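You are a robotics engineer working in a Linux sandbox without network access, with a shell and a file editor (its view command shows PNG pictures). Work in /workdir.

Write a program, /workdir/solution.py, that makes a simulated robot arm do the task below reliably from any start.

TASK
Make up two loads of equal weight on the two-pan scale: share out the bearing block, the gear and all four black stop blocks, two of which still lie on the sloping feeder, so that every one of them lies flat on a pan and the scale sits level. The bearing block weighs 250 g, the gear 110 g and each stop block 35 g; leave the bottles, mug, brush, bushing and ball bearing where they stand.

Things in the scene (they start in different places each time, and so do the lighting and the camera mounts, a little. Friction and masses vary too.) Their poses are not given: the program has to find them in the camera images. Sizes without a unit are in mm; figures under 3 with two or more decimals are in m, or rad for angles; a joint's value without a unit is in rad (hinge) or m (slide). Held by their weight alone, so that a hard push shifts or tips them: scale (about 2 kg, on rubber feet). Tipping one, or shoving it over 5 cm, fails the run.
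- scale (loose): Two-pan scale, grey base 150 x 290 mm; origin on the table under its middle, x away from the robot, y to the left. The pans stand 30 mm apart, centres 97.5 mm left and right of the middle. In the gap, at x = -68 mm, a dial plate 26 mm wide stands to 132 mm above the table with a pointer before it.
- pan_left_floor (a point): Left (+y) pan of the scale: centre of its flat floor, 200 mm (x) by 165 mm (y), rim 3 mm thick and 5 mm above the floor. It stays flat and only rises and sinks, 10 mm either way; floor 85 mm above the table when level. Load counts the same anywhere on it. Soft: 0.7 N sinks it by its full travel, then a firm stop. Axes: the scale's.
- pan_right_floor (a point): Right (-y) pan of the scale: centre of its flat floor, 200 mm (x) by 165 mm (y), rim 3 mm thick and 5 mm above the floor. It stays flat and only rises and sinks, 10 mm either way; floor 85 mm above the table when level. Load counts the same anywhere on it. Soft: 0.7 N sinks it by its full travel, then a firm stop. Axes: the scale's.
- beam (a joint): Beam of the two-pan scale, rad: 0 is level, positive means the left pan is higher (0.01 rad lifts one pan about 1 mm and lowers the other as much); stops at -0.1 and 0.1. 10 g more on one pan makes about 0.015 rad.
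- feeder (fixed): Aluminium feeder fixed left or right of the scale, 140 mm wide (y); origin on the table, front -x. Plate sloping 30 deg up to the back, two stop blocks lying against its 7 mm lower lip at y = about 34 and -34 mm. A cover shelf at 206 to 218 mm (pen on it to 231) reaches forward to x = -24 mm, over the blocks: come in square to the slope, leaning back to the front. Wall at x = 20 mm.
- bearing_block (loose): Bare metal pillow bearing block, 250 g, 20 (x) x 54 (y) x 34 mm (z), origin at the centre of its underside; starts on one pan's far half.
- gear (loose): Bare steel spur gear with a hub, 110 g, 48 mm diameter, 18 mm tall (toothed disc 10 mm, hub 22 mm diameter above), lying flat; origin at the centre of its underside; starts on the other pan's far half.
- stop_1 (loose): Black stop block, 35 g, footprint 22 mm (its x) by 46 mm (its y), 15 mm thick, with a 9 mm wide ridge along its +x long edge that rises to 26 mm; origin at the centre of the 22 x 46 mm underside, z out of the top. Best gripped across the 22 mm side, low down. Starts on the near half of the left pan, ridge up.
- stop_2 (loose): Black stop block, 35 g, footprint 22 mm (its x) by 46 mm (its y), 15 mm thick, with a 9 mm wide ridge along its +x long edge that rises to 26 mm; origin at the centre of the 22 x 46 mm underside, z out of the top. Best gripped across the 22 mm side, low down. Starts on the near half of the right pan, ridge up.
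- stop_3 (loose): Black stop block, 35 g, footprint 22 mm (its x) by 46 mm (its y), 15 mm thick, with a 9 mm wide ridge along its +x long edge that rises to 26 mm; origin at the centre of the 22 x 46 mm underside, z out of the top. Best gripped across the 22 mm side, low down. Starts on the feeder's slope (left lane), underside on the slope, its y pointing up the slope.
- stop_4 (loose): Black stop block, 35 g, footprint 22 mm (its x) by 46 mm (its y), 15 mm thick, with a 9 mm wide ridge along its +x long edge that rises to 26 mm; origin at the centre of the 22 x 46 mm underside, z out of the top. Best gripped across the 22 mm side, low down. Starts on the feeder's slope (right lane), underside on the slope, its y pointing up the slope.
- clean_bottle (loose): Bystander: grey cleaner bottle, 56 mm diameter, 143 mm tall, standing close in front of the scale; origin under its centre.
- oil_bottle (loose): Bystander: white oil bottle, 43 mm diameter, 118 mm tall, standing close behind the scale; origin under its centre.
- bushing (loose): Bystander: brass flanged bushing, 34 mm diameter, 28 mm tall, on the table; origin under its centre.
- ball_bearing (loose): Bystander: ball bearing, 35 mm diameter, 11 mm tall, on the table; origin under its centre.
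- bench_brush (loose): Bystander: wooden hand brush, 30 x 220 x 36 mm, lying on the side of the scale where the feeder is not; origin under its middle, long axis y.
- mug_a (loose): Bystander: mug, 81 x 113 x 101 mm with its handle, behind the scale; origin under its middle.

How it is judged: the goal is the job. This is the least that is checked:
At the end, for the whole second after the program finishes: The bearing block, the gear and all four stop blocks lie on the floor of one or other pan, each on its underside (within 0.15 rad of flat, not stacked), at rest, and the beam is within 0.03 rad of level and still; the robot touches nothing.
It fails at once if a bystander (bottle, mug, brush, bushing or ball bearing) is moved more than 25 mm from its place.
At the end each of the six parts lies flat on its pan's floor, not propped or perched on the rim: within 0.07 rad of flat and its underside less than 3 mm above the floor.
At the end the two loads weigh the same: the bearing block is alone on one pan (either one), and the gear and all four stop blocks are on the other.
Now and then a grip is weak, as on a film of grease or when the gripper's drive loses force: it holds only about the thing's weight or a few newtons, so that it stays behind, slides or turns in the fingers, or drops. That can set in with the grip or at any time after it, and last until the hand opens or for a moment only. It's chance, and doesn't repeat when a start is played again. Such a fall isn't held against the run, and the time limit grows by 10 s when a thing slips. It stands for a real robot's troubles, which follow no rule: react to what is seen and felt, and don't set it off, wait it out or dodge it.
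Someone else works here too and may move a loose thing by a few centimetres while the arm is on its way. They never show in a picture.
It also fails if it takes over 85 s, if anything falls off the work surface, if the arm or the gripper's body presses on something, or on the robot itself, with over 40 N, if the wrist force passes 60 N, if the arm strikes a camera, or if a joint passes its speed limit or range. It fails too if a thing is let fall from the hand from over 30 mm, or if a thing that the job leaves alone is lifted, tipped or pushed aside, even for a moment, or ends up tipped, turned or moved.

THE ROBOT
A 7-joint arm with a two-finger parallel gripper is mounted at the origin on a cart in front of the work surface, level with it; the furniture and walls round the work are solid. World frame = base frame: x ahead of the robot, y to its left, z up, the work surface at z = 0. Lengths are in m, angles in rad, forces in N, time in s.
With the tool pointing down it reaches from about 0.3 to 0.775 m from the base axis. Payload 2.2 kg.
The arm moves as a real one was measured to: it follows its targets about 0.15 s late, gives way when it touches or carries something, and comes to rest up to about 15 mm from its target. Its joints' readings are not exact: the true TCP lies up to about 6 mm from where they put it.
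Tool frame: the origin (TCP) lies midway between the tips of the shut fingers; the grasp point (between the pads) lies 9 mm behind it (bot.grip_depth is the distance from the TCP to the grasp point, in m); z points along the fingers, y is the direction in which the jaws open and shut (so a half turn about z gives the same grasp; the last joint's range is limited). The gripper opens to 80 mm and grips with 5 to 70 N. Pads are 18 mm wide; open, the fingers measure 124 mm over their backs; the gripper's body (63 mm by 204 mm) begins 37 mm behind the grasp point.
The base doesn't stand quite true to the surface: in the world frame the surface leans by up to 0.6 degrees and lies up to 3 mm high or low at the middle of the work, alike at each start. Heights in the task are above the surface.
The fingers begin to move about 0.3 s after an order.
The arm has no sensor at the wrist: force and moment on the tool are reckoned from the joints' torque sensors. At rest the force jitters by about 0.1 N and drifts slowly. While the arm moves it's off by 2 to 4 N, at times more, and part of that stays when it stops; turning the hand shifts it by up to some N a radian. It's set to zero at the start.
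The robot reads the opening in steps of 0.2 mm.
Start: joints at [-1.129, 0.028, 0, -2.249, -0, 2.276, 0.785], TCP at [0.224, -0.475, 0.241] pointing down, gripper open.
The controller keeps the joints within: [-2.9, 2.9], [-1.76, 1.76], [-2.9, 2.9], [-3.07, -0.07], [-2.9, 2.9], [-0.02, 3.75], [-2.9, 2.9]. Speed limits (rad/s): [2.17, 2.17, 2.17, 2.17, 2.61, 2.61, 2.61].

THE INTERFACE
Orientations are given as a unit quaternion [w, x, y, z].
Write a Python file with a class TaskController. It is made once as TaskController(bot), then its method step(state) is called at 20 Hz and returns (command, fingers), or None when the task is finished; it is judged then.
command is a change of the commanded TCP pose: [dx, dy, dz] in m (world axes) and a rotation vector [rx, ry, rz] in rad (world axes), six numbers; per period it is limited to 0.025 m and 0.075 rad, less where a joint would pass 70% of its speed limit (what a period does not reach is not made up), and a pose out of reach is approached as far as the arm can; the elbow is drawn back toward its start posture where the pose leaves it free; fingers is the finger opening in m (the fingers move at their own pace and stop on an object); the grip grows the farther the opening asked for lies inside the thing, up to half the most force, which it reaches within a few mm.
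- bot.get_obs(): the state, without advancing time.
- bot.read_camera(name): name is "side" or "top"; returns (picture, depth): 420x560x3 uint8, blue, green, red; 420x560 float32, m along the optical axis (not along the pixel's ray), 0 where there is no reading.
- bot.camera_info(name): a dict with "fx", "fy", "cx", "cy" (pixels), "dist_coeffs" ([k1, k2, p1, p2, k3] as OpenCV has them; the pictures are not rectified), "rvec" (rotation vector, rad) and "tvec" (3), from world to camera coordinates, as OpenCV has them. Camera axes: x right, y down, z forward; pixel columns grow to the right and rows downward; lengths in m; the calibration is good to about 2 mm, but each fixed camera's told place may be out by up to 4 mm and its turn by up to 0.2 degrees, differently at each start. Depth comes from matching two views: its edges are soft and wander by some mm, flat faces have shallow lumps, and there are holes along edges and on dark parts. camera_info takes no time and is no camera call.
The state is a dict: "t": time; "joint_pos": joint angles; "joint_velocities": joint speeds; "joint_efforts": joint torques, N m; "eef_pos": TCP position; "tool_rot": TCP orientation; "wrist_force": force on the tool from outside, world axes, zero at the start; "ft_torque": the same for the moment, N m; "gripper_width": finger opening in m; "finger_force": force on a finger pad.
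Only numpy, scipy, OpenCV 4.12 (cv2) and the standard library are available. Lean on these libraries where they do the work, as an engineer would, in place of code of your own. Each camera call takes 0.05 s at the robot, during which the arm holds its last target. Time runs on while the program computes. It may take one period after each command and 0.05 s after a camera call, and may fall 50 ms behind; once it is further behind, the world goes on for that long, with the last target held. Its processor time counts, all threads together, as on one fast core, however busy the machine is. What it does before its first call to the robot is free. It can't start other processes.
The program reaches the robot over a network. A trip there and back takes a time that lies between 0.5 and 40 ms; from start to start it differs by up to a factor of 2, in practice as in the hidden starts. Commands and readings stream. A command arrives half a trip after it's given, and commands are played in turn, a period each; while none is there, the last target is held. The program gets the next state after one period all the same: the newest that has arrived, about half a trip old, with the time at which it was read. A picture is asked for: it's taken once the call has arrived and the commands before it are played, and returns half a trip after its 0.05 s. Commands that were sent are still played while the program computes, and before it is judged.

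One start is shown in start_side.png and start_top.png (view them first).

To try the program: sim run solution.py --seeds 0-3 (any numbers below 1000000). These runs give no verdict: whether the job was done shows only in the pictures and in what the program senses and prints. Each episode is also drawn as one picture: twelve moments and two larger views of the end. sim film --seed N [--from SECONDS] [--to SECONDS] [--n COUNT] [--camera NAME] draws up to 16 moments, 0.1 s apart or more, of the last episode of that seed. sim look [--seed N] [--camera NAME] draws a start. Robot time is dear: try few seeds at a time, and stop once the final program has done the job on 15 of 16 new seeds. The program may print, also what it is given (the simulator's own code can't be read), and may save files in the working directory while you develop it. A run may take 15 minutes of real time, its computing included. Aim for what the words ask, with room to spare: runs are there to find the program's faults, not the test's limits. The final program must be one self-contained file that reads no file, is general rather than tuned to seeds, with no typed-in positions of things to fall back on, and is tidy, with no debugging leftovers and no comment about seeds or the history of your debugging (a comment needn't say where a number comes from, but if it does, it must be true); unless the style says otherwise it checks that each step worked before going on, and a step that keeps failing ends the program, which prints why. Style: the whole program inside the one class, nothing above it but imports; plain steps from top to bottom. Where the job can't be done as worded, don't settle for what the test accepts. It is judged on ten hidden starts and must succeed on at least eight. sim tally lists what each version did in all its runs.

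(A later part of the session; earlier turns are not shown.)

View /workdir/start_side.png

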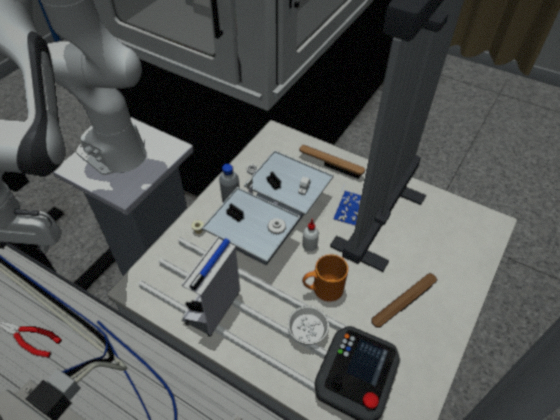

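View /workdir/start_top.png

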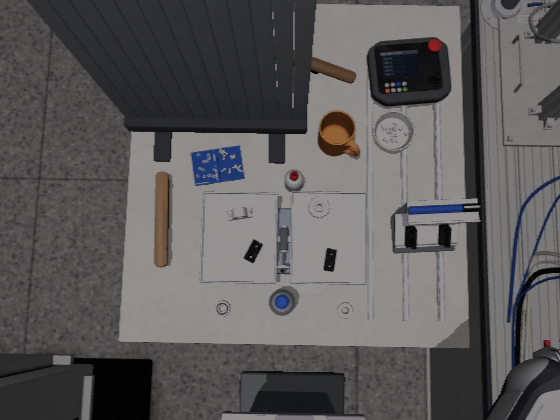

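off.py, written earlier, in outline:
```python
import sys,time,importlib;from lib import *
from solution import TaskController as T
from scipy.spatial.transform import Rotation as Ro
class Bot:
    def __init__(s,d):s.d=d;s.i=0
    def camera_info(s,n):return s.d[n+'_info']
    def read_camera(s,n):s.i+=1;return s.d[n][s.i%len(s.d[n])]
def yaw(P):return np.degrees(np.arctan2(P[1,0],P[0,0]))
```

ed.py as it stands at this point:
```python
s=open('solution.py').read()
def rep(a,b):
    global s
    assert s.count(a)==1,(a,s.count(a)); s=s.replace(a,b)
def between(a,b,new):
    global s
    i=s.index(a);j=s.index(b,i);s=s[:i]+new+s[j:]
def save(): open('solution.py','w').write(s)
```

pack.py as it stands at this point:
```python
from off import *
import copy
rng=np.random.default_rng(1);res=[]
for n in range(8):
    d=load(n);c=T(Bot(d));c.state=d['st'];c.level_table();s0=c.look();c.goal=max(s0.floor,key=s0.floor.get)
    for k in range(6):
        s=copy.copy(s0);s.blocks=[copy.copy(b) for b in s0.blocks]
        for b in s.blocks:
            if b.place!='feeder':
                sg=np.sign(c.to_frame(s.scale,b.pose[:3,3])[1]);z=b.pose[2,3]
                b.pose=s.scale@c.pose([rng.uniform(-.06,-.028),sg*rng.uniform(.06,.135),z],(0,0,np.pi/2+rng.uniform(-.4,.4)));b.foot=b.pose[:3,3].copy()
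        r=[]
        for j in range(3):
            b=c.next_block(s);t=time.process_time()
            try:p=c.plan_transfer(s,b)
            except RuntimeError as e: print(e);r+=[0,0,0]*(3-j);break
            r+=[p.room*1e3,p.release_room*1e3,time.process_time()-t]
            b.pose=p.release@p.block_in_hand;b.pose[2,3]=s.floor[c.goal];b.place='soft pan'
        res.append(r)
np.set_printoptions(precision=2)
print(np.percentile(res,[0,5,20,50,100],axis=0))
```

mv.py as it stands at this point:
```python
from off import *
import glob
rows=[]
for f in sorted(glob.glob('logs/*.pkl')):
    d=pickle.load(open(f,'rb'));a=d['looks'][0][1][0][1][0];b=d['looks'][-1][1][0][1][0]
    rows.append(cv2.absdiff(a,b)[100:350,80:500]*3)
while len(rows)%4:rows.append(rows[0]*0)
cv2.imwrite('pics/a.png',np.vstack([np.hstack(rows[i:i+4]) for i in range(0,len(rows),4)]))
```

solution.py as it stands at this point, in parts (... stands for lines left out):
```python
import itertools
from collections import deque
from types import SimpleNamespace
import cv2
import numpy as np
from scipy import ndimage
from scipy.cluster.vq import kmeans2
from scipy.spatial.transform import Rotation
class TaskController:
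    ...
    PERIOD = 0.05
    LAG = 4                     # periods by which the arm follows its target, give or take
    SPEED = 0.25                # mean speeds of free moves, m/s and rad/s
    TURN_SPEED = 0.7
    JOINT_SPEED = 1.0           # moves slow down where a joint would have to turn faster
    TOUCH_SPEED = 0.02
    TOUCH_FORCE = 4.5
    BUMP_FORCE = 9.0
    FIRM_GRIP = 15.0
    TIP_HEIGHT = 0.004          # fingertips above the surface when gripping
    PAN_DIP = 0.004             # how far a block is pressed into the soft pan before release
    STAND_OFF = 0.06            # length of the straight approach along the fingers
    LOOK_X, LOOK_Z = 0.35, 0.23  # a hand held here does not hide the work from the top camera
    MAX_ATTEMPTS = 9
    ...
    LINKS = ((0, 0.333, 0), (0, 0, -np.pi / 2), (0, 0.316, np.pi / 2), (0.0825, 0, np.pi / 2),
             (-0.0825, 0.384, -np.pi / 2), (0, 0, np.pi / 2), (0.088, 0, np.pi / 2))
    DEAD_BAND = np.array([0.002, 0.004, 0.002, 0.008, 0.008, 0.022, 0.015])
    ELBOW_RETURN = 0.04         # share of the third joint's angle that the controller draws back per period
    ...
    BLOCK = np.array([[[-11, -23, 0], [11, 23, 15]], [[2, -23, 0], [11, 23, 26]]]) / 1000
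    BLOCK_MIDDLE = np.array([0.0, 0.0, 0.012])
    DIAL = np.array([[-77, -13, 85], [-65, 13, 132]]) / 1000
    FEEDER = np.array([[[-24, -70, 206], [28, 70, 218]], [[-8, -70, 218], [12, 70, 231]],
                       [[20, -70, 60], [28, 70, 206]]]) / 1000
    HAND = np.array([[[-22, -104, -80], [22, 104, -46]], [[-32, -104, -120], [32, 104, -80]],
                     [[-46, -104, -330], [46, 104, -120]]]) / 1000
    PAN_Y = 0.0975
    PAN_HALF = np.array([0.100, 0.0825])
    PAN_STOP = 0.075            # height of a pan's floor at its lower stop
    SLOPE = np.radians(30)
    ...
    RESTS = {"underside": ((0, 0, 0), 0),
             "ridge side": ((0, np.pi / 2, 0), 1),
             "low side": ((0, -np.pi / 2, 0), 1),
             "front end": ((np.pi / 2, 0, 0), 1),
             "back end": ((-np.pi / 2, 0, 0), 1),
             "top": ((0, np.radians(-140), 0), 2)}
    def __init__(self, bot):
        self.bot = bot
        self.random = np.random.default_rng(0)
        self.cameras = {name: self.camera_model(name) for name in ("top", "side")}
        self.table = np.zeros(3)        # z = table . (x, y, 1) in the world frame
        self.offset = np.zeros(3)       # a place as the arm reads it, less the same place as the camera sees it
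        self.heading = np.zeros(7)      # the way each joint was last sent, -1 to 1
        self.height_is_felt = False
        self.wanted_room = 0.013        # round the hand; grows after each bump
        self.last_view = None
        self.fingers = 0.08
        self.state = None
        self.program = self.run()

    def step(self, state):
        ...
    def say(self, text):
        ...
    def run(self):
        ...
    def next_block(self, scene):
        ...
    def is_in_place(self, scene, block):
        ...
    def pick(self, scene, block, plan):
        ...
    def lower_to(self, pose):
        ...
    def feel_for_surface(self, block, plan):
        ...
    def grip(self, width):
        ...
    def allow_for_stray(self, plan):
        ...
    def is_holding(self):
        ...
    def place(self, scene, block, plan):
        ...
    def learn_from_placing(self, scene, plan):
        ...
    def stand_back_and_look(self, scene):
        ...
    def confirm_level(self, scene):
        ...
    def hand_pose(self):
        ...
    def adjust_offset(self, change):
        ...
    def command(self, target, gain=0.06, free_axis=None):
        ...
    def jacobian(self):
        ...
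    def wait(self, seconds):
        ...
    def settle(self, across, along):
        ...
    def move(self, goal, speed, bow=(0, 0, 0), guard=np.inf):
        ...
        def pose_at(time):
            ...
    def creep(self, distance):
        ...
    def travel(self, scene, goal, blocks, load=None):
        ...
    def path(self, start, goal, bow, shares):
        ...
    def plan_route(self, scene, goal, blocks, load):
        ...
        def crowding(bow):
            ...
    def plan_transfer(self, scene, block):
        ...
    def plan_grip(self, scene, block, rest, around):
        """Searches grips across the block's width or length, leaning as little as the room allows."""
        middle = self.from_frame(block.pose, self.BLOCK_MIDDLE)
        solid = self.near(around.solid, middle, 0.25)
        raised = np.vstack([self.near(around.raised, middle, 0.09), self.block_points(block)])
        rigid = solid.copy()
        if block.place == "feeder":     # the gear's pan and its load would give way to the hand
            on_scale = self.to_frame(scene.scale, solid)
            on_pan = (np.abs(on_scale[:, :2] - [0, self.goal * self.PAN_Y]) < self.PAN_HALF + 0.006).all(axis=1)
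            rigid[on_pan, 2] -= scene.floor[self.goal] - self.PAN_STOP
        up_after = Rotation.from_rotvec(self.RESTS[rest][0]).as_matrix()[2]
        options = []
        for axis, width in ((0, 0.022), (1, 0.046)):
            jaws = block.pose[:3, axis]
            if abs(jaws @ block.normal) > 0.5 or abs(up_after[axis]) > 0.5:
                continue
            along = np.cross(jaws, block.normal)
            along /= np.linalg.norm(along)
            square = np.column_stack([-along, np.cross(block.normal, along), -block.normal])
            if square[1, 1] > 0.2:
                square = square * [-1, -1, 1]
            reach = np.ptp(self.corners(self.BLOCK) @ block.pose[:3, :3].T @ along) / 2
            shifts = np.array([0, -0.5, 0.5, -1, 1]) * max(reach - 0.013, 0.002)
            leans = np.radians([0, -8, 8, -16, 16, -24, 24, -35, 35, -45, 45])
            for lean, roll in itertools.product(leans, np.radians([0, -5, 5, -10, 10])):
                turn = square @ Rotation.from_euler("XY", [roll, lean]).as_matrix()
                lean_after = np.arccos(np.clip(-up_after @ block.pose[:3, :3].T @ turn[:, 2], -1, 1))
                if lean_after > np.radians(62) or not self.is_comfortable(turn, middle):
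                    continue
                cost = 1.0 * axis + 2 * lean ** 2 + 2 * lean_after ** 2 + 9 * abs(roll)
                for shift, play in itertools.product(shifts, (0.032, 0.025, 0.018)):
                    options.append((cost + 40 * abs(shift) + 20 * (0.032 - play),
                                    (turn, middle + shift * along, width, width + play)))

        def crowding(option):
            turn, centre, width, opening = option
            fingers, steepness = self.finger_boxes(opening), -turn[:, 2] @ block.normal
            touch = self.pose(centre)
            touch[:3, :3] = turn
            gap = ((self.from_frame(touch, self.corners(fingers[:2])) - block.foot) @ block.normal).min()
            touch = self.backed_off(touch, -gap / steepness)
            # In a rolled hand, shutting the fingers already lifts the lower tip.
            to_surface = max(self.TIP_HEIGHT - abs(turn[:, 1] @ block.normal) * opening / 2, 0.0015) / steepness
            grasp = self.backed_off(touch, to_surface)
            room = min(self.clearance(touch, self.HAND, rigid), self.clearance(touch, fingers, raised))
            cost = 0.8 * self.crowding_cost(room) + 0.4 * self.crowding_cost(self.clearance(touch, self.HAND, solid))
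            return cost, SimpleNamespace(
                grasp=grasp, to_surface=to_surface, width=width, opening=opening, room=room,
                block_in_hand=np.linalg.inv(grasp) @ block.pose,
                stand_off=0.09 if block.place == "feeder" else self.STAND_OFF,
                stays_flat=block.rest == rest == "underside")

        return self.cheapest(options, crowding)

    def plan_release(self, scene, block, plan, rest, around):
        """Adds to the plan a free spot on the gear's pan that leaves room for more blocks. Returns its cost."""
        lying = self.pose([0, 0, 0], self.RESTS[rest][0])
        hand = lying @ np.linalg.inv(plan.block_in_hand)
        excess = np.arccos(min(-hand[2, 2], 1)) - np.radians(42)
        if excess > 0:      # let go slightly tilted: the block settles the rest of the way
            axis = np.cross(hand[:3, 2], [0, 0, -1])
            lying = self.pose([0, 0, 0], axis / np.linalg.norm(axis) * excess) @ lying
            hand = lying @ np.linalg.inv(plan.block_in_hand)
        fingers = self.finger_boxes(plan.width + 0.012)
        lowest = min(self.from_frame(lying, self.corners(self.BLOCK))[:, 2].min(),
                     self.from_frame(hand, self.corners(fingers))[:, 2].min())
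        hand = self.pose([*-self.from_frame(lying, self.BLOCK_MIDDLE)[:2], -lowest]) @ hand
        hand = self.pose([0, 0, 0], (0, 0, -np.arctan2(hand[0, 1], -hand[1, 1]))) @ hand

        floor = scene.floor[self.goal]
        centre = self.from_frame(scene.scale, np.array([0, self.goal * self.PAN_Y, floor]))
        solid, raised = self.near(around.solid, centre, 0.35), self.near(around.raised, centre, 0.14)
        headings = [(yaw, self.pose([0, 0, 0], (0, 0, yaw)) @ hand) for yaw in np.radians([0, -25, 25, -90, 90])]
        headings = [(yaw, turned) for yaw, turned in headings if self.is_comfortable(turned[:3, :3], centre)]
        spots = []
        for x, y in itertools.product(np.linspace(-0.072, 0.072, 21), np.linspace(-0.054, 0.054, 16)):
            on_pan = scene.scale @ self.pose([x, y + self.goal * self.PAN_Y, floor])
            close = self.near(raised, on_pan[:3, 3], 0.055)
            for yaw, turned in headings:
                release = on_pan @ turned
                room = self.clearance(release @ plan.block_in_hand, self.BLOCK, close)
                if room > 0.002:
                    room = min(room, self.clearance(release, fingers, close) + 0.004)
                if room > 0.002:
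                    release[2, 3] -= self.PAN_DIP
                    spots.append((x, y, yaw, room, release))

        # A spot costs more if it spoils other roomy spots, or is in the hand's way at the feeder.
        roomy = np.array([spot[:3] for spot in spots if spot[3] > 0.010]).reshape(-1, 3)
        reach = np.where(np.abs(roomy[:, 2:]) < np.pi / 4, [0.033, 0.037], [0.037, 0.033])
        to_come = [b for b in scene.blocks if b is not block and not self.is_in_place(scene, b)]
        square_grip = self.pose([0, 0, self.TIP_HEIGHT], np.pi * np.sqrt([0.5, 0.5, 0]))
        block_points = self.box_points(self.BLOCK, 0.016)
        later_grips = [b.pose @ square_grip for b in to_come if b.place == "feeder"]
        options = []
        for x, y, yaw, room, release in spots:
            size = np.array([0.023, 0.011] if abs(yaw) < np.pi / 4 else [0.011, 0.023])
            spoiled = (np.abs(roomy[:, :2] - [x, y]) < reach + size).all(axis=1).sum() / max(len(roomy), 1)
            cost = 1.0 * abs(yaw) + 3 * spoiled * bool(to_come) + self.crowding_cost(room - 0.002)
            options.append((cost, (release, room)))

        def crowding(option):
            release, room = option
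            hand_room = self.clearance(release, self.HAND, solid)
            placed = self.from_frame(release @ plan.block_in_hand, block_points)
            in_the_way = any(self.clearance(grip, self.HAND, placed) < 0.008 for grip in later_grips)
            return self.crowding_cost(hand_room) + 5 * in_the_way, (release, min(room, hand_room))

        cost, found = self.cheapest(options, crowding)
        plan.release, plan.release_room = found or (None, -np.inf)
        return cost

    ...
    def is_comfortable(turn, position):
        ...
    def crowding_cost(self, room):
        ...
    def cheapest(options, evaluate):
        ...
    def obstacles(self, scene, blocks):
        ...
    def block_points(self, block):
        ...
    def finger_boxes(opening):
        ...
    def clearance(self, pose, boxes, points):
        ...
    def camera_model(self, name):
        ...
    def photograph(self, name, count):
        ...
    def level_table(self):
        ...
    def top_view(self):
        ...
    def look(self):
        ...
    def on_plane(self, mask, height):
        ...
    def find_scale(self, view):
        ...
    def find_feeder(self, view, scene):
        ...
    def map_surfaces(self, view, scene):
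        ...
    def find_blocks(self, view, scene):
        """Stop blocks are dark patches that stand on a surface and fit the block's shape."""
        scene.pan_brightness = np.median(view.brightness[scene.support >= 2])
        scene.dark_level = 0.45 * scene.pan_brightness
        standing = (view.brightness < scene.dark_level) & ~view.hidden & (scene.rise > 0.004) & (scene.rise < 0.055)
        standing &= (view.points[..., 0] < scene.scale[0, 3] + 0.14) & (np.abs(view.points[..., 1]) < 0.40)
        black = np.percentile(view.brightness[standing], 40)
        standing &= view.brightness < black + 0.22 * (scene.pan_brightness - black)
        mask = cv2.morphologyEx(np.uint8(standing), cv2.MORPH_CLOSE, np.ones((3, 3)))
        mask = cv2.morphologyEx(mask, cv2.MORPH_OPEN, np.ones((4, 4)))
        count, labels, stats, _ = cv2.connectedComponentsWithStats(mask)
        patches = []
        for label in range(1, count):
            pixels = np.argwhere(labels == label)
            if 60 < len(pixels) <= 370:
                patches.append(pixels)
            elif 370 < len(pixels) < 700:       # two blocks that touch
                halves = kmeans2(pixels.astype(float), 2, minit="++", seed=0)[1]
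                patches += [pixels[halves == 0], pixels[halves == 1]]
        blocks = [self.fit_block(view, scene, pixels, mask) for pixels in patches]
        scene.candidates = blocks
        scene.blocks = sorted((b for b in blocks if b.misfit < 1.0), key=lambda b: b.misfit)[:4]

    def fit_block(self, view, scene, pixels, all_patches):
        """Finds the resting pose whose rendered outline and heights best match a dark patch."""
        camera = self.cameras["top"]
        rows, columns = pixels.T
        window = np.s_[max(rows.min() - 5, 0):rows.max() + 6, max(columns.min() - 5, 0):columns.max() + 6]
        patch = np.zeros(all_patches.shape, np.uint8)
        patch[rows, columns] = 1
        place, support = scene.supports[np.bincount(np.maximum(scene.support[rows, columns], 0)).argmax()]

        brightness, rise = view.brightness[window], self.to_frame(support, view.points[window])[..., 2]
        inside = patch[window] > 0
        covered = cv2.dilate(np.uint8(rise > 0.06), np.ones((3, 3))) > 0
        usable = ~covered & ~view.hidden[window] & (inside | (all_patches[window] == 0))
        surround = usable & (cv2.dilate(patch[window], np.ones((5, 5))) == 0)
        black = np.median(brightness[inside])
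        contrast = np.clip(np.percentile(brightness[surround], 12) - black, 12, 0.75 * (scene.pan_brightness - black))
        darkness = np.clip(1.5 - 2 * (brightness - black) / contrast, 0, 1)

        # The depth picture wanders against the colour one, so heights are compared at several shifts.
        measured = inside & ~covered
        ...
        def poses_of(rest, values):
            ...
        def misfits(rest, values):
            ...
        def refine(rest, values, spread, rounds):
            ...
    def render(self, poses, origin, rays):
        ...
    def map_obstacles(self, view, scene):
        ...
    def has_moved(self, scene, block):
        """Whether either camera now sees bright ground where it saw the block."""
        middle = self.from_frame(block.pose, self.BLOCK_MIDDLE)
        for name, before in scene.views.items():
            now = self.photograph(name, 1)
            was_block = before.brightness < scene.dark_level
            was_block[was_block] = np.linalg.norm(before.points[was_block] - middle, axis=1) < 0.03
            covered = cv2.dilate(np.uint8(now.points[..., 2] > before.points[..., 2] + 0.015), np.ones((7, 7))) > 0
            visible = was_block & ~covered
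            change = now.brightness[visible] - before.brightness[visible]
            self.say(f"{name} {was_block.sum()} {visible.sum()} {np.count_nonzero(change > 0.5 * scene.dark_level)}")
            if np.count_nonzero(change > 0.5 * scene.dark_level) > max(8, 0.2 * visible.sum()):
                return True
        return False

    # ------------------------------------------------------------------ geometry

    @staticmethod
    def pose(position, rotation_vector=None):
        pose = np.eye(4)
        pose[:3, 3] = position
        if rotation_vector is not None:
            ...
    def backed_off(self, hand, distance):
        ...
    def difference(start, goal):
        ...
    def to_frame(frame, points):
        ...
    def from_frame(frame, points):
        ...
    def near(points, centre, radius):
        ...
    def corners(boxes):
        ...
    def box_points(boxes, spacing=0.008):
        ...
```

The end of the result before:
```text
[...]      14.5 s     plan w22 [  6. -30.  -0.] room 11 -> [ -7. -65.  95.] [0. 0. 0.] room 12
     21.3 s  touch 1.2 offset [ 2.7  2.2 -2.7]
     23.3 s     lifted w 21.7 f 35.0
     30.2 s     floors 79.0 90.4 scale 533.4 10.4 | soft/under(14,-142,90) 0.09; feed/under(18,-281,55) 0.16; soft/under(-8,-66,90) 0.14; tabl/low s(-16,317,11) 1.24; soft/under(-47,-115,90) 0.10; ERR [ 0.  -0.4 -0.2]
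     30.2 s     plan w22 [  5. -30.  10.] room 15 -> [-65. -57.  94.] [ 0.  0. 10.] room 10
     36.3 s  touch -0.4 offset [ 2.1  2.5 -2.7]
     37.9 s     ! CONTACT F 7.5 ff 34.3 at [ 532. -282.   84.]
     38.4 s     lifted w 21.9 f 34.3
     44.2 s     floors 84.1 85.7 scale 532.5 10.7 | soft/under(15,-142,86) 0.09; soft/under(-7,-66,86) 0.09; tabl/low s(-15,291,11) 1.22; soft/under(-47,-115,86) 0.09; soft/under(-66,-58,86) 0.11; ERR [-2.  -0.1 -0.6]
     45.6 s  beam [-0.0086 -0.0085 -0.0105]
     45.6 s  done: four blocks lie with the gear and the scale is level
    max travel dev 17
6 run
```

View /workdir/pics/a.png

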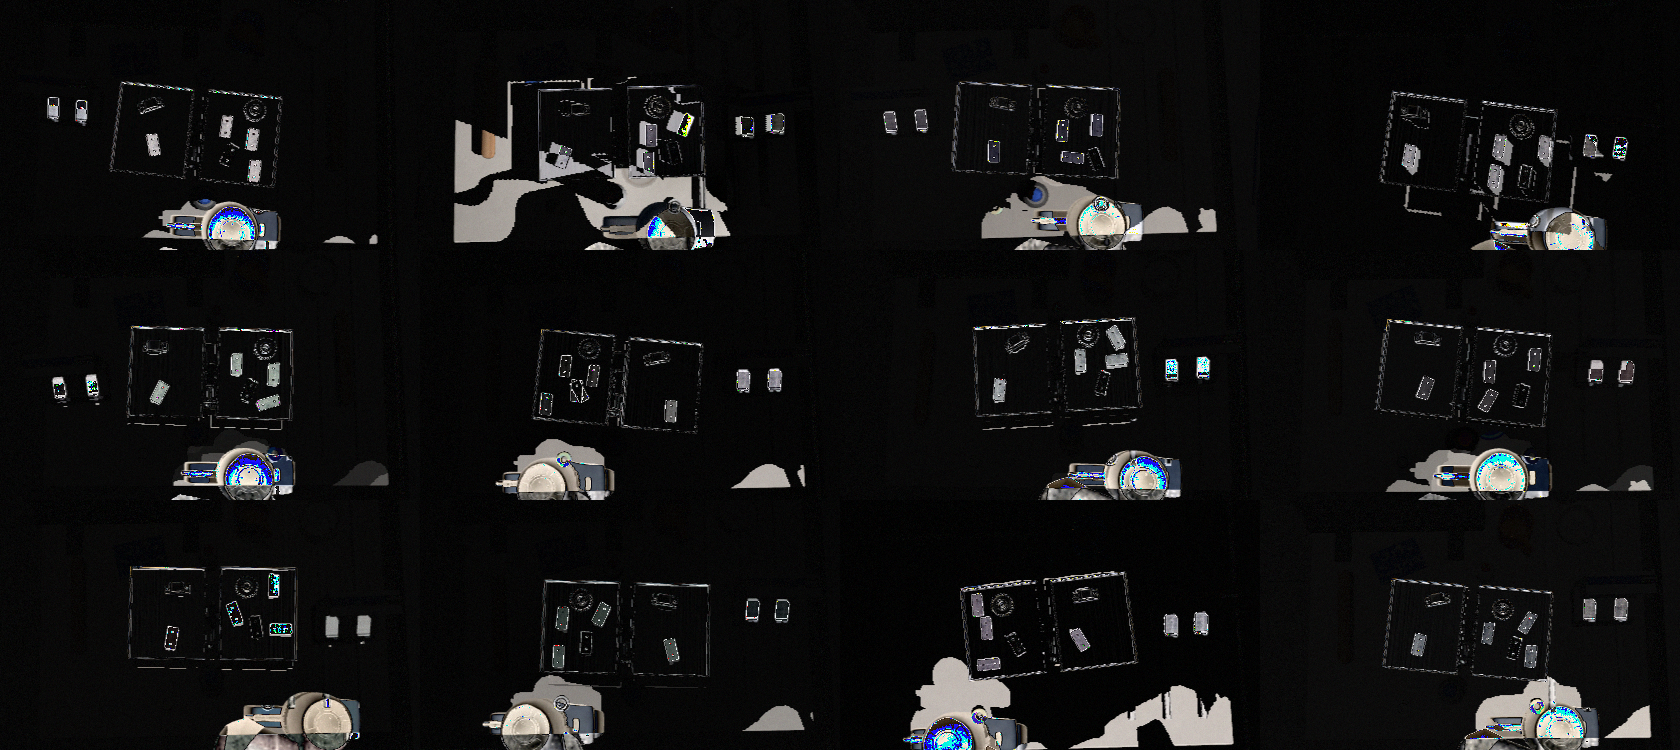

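```bash
cd /workdir; cat > v6.py <<'E'
from off import *
r=[]
for t in('262336','072680'):
    d=pickle.load(open(f'logs/{t}.pkl','rb'))
    r.append(np.hstack([cv2.resize(d['looks'][i][1][0][1][0][150:340,110:500],None,fx=2.4,fy=2.4,interpolation=0) for i in (0,1,)]))
    r.append(np.hstack([cv2.resize(d['looks'][i][1][0][1][0][150:340,110:500],None,fx=2.4,fy=2.4,interpolation=0) for i in (2,-1)]))
cv2.imwrite('pics/a.png',np.vstack(r))
d=pickle.load(open(f'logs/262336.pkl','rb'));print(d['looks'][0][1][0][1][0].max(2)[258,225:380])
E
python3 v6.py
```

View /workdir/pics/a.png

```text
[140 141 141 140 140 141 142 140 141 140 141 139 139 139 141 143 140 140 140 140 141 141 141 142 144 146 145 145 145 144 145 144 143 143 145 146 145 146 148 147 146 146 125 106  92  64  61  62 118
 137 118 106 101 103 107 107  87  65 122 147 150 151 150 149 150 150 148 150 152 152 150 150 148 147 149 149 149 149 151 150 150 149 148 149 149 148 147 149 150 149 149 150 150 148 149 149 148 149
 149 119  68  46  28  33  31  29  31  30  29  27  29 119 149 149 152 152 151 150 149 150 150 148 148 150 150 149 151 152 151 150 149 121 113 131 135 109  82 110 144 154 153 133 113 128 136 137 137
 137 136 136 136 136 135 135 135]
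```

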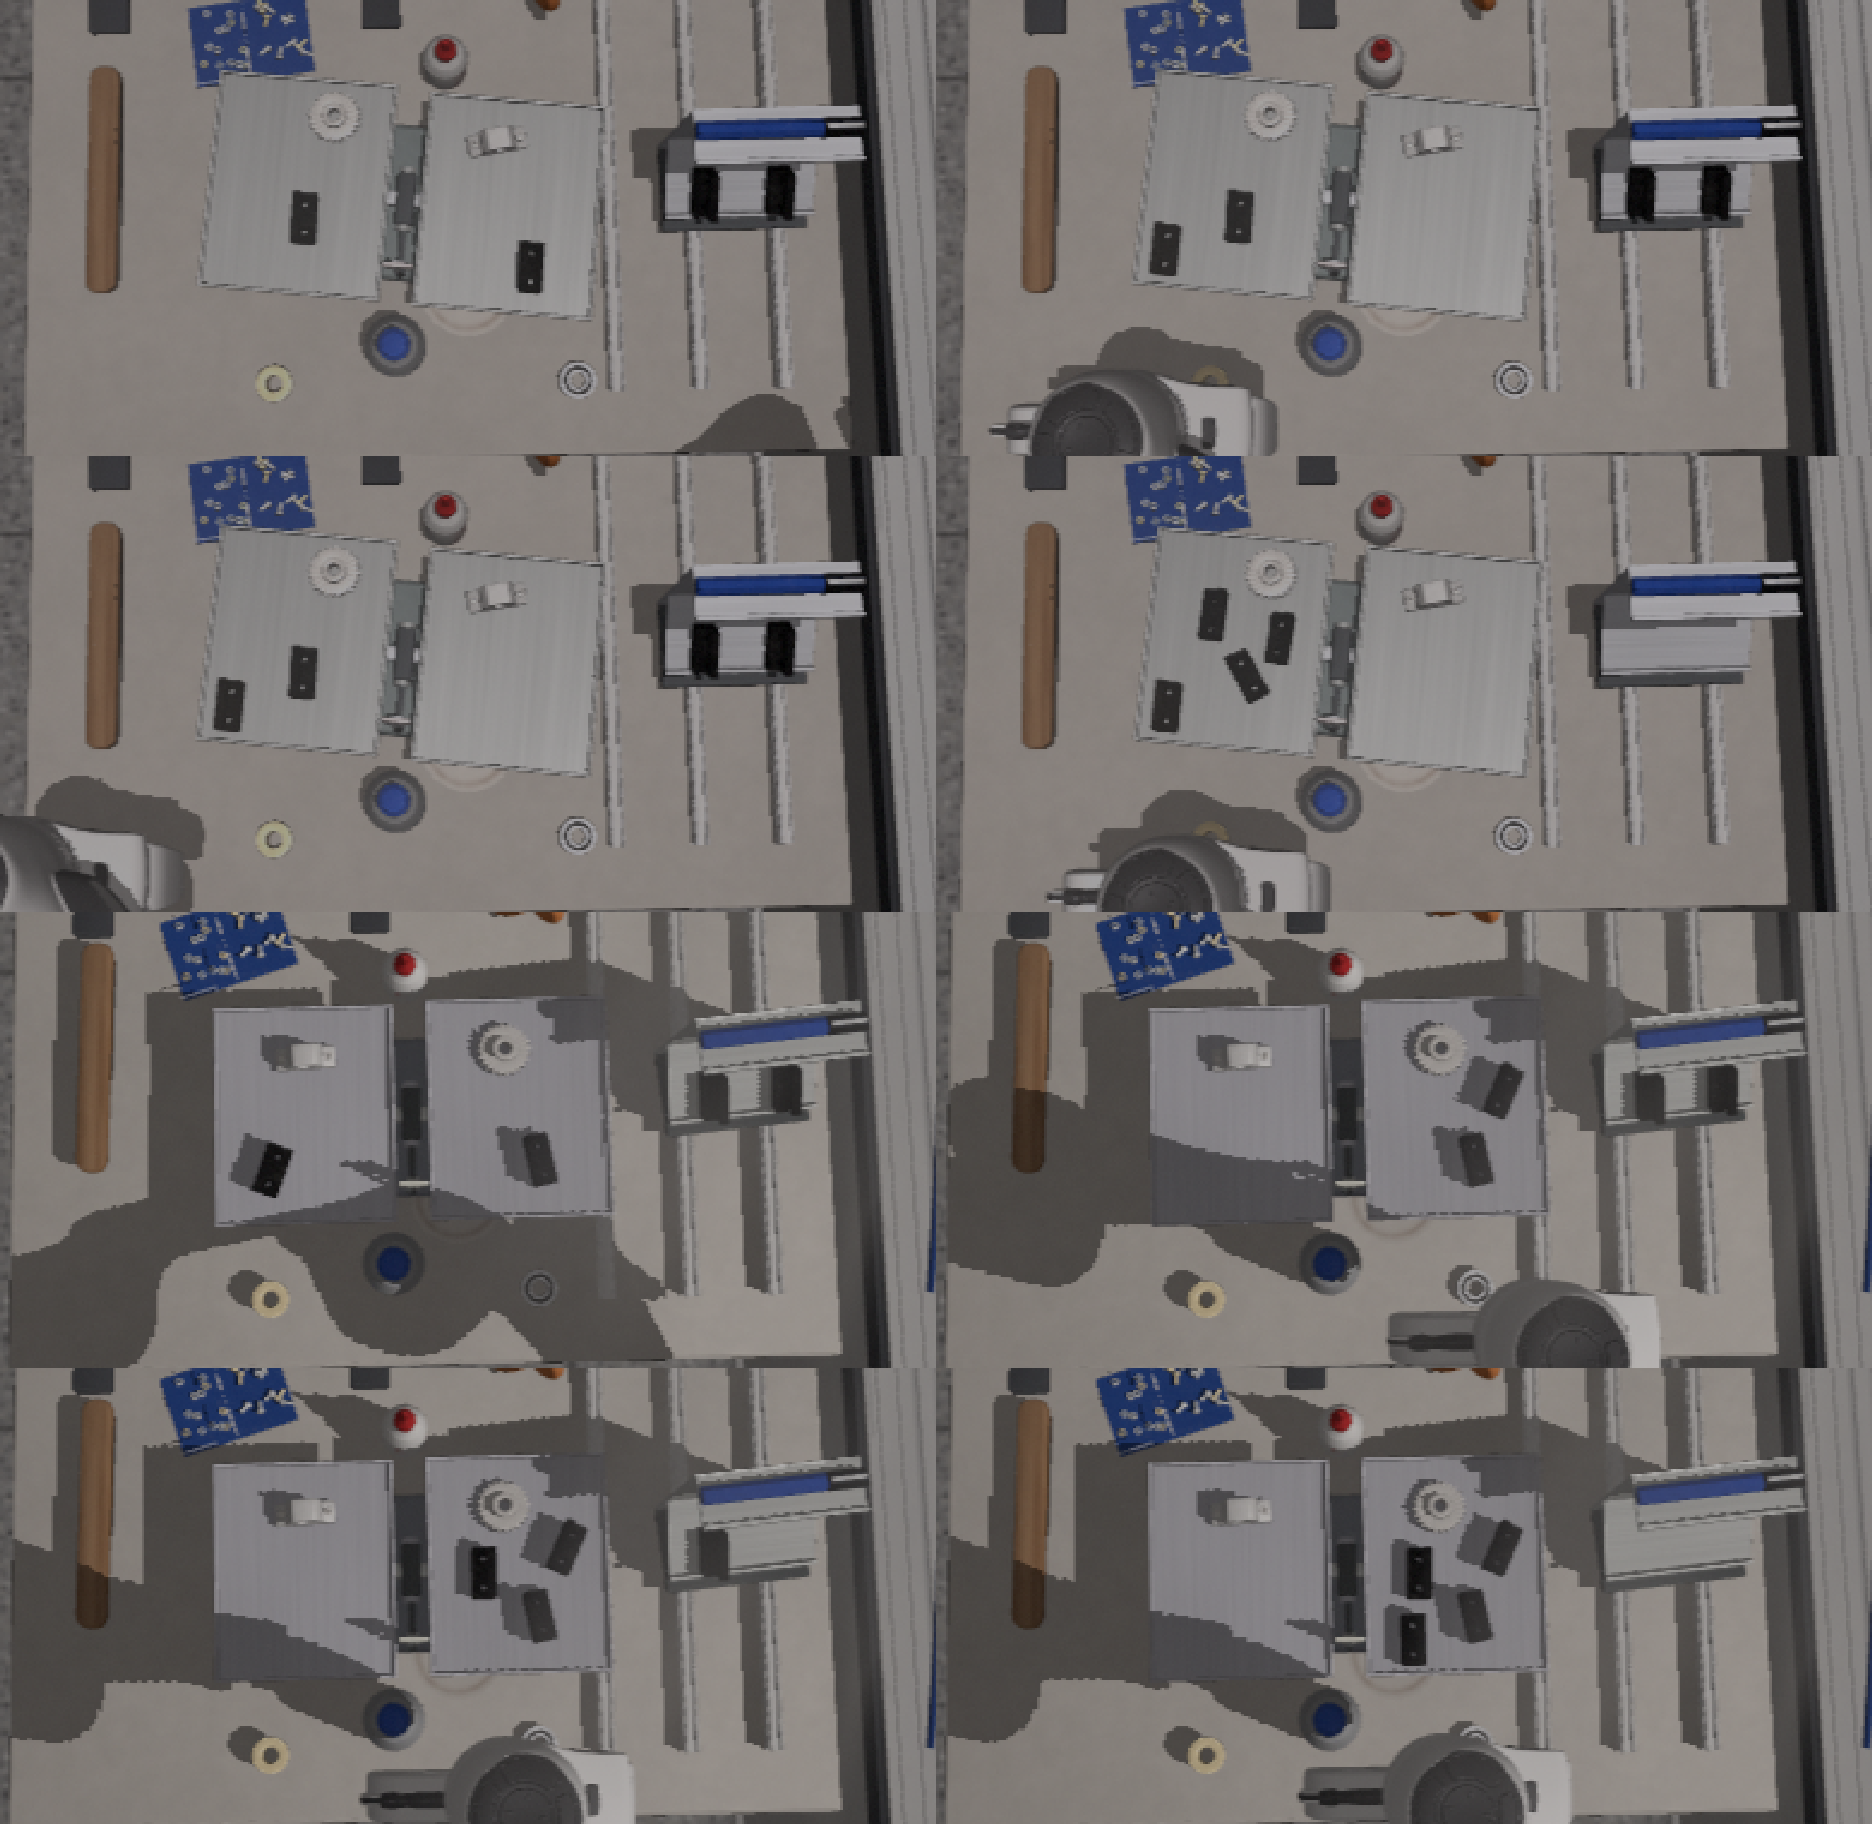

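```bash
cd /workdir; python3 - <<'E'
from ed import *
between('''        scene.pan_brightness = np.median''','''        blocks = [self.fit_block''','''        scene.pan_brightness = np.percentile(view.brightness[scene.support >= 2], 70)
        ground = cv2.morphologyEx(view.brightness, cv2.MORPH_CLOSE, np.ones((29, 29)))
        standing = (view.brightness < np.minimum(0.75 * ground, 0.6 * scene.pan_brightness)) & ~view.hidden
        standing &= (scene.rise > 0.004) & (scene.rise < 0.055)
        standing &= (view.points[..., 0] < scene.scale[0, 3] + 0.14) & (np.abs(view.points[..., 1]) < 0.40)

        # Glare and shade differ from place to place, so each patch is cut down to its own darkest part.
        mask = np.zeros(standing.shape, bool)
        for patch in self.patches(standing):
            black = np.percentile(view.brightness[patch], 30)
            mask |= patch & (view.brightness < black + 0.25 * (scene.pan_brightness - black))
        patches = []
        for pixels in map(np.argwhere, self.patches(mask)):
            if len(pixels) <= 370:
                patches.append(pixels)
            elif len(pixels) < 700:         # two blocks that touch
                halves = kmeans2(pixels.astype(float), 2, minit="++", seed=0)[1]
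                patches += [pixels[halves == 0], pixels[halves == 1]]
''')
rep("b.misfit < 1.0), key=lambda b: b.misfit)[:4]\n",'''b.misfit < 0.8), key=lambda b: b.misfit)[:4]

    @staticmethod
    def patches(mask):
        """The mask's solid, connected parts that are large enough to be a block."""
        mask = cv2.morphologyEx(np.uint8(mask), cv2.MORPH_CLOSE, np.ones((3, 3)))
        mask = cv2.morphologyEx(mask, cv2.MORPH_OPEN, np.ones((5, 5)))
        count, labels, stats, _ = cv2.connectedComponentsWithStats(mask)
        return [labels == label for label in range(1, count) if stats[label, cv2.CC_STAT_AREA] > 60]
''')
rep("        usable = ~covered & ~view.hidden[window] & (inside | (all_patches[window] == 0))\n","        usable = ~covered & ~view.hidden[window] & (inside | ~others[window])\n")
rep("def fit_block(self, view, scene, pixels, all_patches):","def fit_block(self, view, scene, pixels, all_patches):")
rep("        place, support = scene.supports[","        others = all_patches & (cv2.dilate(patch, np.ones((3, 3))) == 0)\n        place, support = scene.supports[")
between('''        middle = self.from_frame(block.pose, self.BLOCK_MIDDLE)
        for name, before''','''    # ------------------------------------------------------------------ geometry''','''        middle = self.from_frame(block.pose, self.BLOCK_MIDDLE)
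        if np.linalg.norm(middle - self.last_alarm) < 0.004:     # a fresh look has found it there after all
            return False
        for name, before in scene.views.items():
            now = self.photograph(name, 1)
            was_block = np.linalg.norm(before.points - middle, axis=-1) < 0.03
            if not was_block.any():
                continue
            black = np.percentile(before.brightness[was_block], 10)
            was_block &= before.brightness < min(black + 0.15 * scene.pan_brightness, 0.5 * scene.pan_brightness)
            covered = cv2.dilate(np.uint8(now.points[..., 2] > before.points[..., 2] + 0.015), np.ones((5, 5))) > 0
            visible = was_block & ~covered
            brighter = (now.brightness - before.brightness)[visible] > 0.22 * scene.pan_brightness
            self.say(f"{name} {was_block.sum()} {visible.sum()} {brighter.sum()}")
            if brighter.sum() > max(8, 0.2 * visible.sum()):
                self.last_alarm = middle
                return True
        return False

''')
rep("        self.last_view = None\n","        self.last_view = None\n        self.last_alarm = np.full(3, np.inf)    # where a block was last thought to have been moved from\n")
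rep("self.clearance(release, fingers, close) + 0.004)","self.clearance(release, fingers, close) + 0.003)")
rep('''            size = np.array([0.023, 0.011] if abs(yaw) < np.pi / 4 else [0.011, 0.023])
''','''            size = np.abs(scene.scale[:3, :2].T @ (release @ plan.block_in_hand)[:3, :2]) @ self.BLOCK[0, 1, :2]
''')
rep("            cost = 1.0 * abs(yaw) + 3 * spoiled * bool(to_come) + self.crowding_cost(room - 0.002)\n","            cost = 0.4 * abs(yaw) + 0.8 * abs(yaw - grip_yaw) + 3 * spoiled * bool(to_come) + self.crowding_cost(room - doubt)\n")
rep("        block_points = self.box_points","        grip_yaw = np.arctan2(plan.grasp[0, 1], -plan.grasp[1, 1])\n        doubt = 0.002 if self.offset[:2].any() else 0.005      # more until the arm's offset has been measured\n        block_points = self.box_points")
save()
E
cat > regress.py <<'E'
from off import *
import glob
for f in sorted(glob.glob('data/*.pkl')+glob.glob('logs/*.pkl')):
    d=pickle.load(open(f,'rb'));c=None;o=[]
    for k,(st,sh) in enumerate(d.get('looks',[(0,None)])):
        if sh: dd=dict(d,top=[x for n,x in sh if n=='top'],side=[x for n,x in sh if n=='side'])
        else: dd=d
        if c is None:c=T(Bot(dd));c.level_table()
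        c.bot.d=dd;s=c.look()
        o.append('[%d %s|%s]'%(len(s.blocks),' '.join('%.2f%s'%(b.misfit,'' if b.rest=='underside' else b.rest) for b in s.blocks),' '.join('%.1f'%b.misfit for b in s.candidates if not any(b is x for x in s.blocks))))
    print(f[-10:-4],*o)
E
export OMP_NUM_THREADS=1 OPENBLAS_NUM_THREADS=1; python3 regress.py; python3 pack.py
```

```text
ata/c0 [4 0.09 0.10 0.22 0.27|]
ata/c1 [4 0.16 0.17 0.24 0.28|]
ata/c2 [4 0.07 0.09 0.23 0.29|]
ata/c3 [4 0.10 0.11 0.24 0.36|]
ata/c4 [4 0.10 0.14 0.23 0.32|]
ata/c5 [4 0.13 0.15 0.16 0.19|]
ata/c6 [4 0.08 0.10 0.17 0.19|]
ata/c7 [4 0.12 0.15 0.27 0.34|]
051605 [4 0.14 0.27 0.29 0.33|] [4 0.15 0.16 0.26 0.39|] [4 0.16 0.17 0.18 0.34|] [4 0.12 0.14 0.16 0.19|]
072680 [4 0.13 0.16 0.18 0.26|] [4 0.13 0.15 0.18 0.26|1.6 2.3] [4 0.12 0.14 0.14 0.16|1.0] [4 0.11 0.12 0.12 0.16|1.4]
113796 [4 0.09 0.12 0.23 0.27|] [4 0.09 0.12 0.29 0.30|] [4 0.11 0.13 0.13 0.30|] [4 0.09 0.13 0.13 0.13|]
134088 [4 0.16 0.21 0.22 0.26|] [4 0.16 0.17 0.24 0.24|] [4 0.17 0.19 0.23 0.26|] [4 0.17 0.22 0.25 0.25|] [4 0.17 0.17 0.18 0.20|]
205792 [4 0.16 0.18 0.25 0.31|] [4 0.14 0.15 0.28 0.36|] [4 0.10 0.15 0.16 0.27|] [4 0.10 0.13 0.14 0.16|]
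262336 [4 0.11 0.14 0.19 0.22|] [4 0.14 0.19 0.20 0.27|] [4 0.17 0.18 0.23 0.24|] [4 0.14 0.17 0.18 0.23|0.7] [4 0.16 0.19 0.19 0.22|] [4 0.12 0.16 0.16 0.16|]
263096 [4 0.16 0.16 0.20 0.23|0.5] [4 0.16 0.16 0.24 0.26|] [4 0.16 0.19 0.20 0.22|] [4 0.14 0.14 0.18 0.20|]
278901 [4 0.12 0.12 0.18 0.26|] [4 0.12 0.14 0.19 0.25|] [4 0.11 0.12 0.13 0.20|1.5] [4 0.11 0.11 0.12 0.14|]
306613 [4 0.13 0.16 0.26 0.31|] [4 0.13 0.13 0.23 0.28|] [4 0.12 0.12 0.22 0.28|] [4 0.13 0.14 0.17 0.28|] [4 0.14 0.14 0.14 0.15|]
341062 [4 0.14 0.15 0.18 0.22|] [4 0.14 0.17 0.19 0.29|1.4] [4 0.13 0.16 0.16 0.25|2.2] [4 0.12 0.12 0.14 0.20|1.2]
343455 [4 0.13 0.13 0.16 0.19|2.3] [4 0.13 0.14 0.18 0.19|2.1] [4 0.12 0.16 0.18 0.18|2.5] [4 0.12 0.16 0.16 0.23|]
347931 [4 0.13 0.16 0.18 0.56|] [4 0.17 0.18 0.19 0.62top|1.3 0.9] [4 0.14 0.16 0.18 0.20|] [4 0.14 0.17 0.17 0.21|1.0]
[[ 9.   11.43  0.05 11.5   7.18  0.04 10.92  4.95  0.05]
 [ 9.92 12.25  0.06 11.5   8.14  0.05 10.92  5.08  0.05]
 [11.18 13.14  0.07 11.66  9.22  0.05 11.16  6.58  0.06]
 [12.81 16.55  0.09 12.5  12.87  0.05 13.54  8.99  0.07]
 [16.   21.12  0.28 14.53 18.97  0.08 15.17 17.9   0.4 ]]
```

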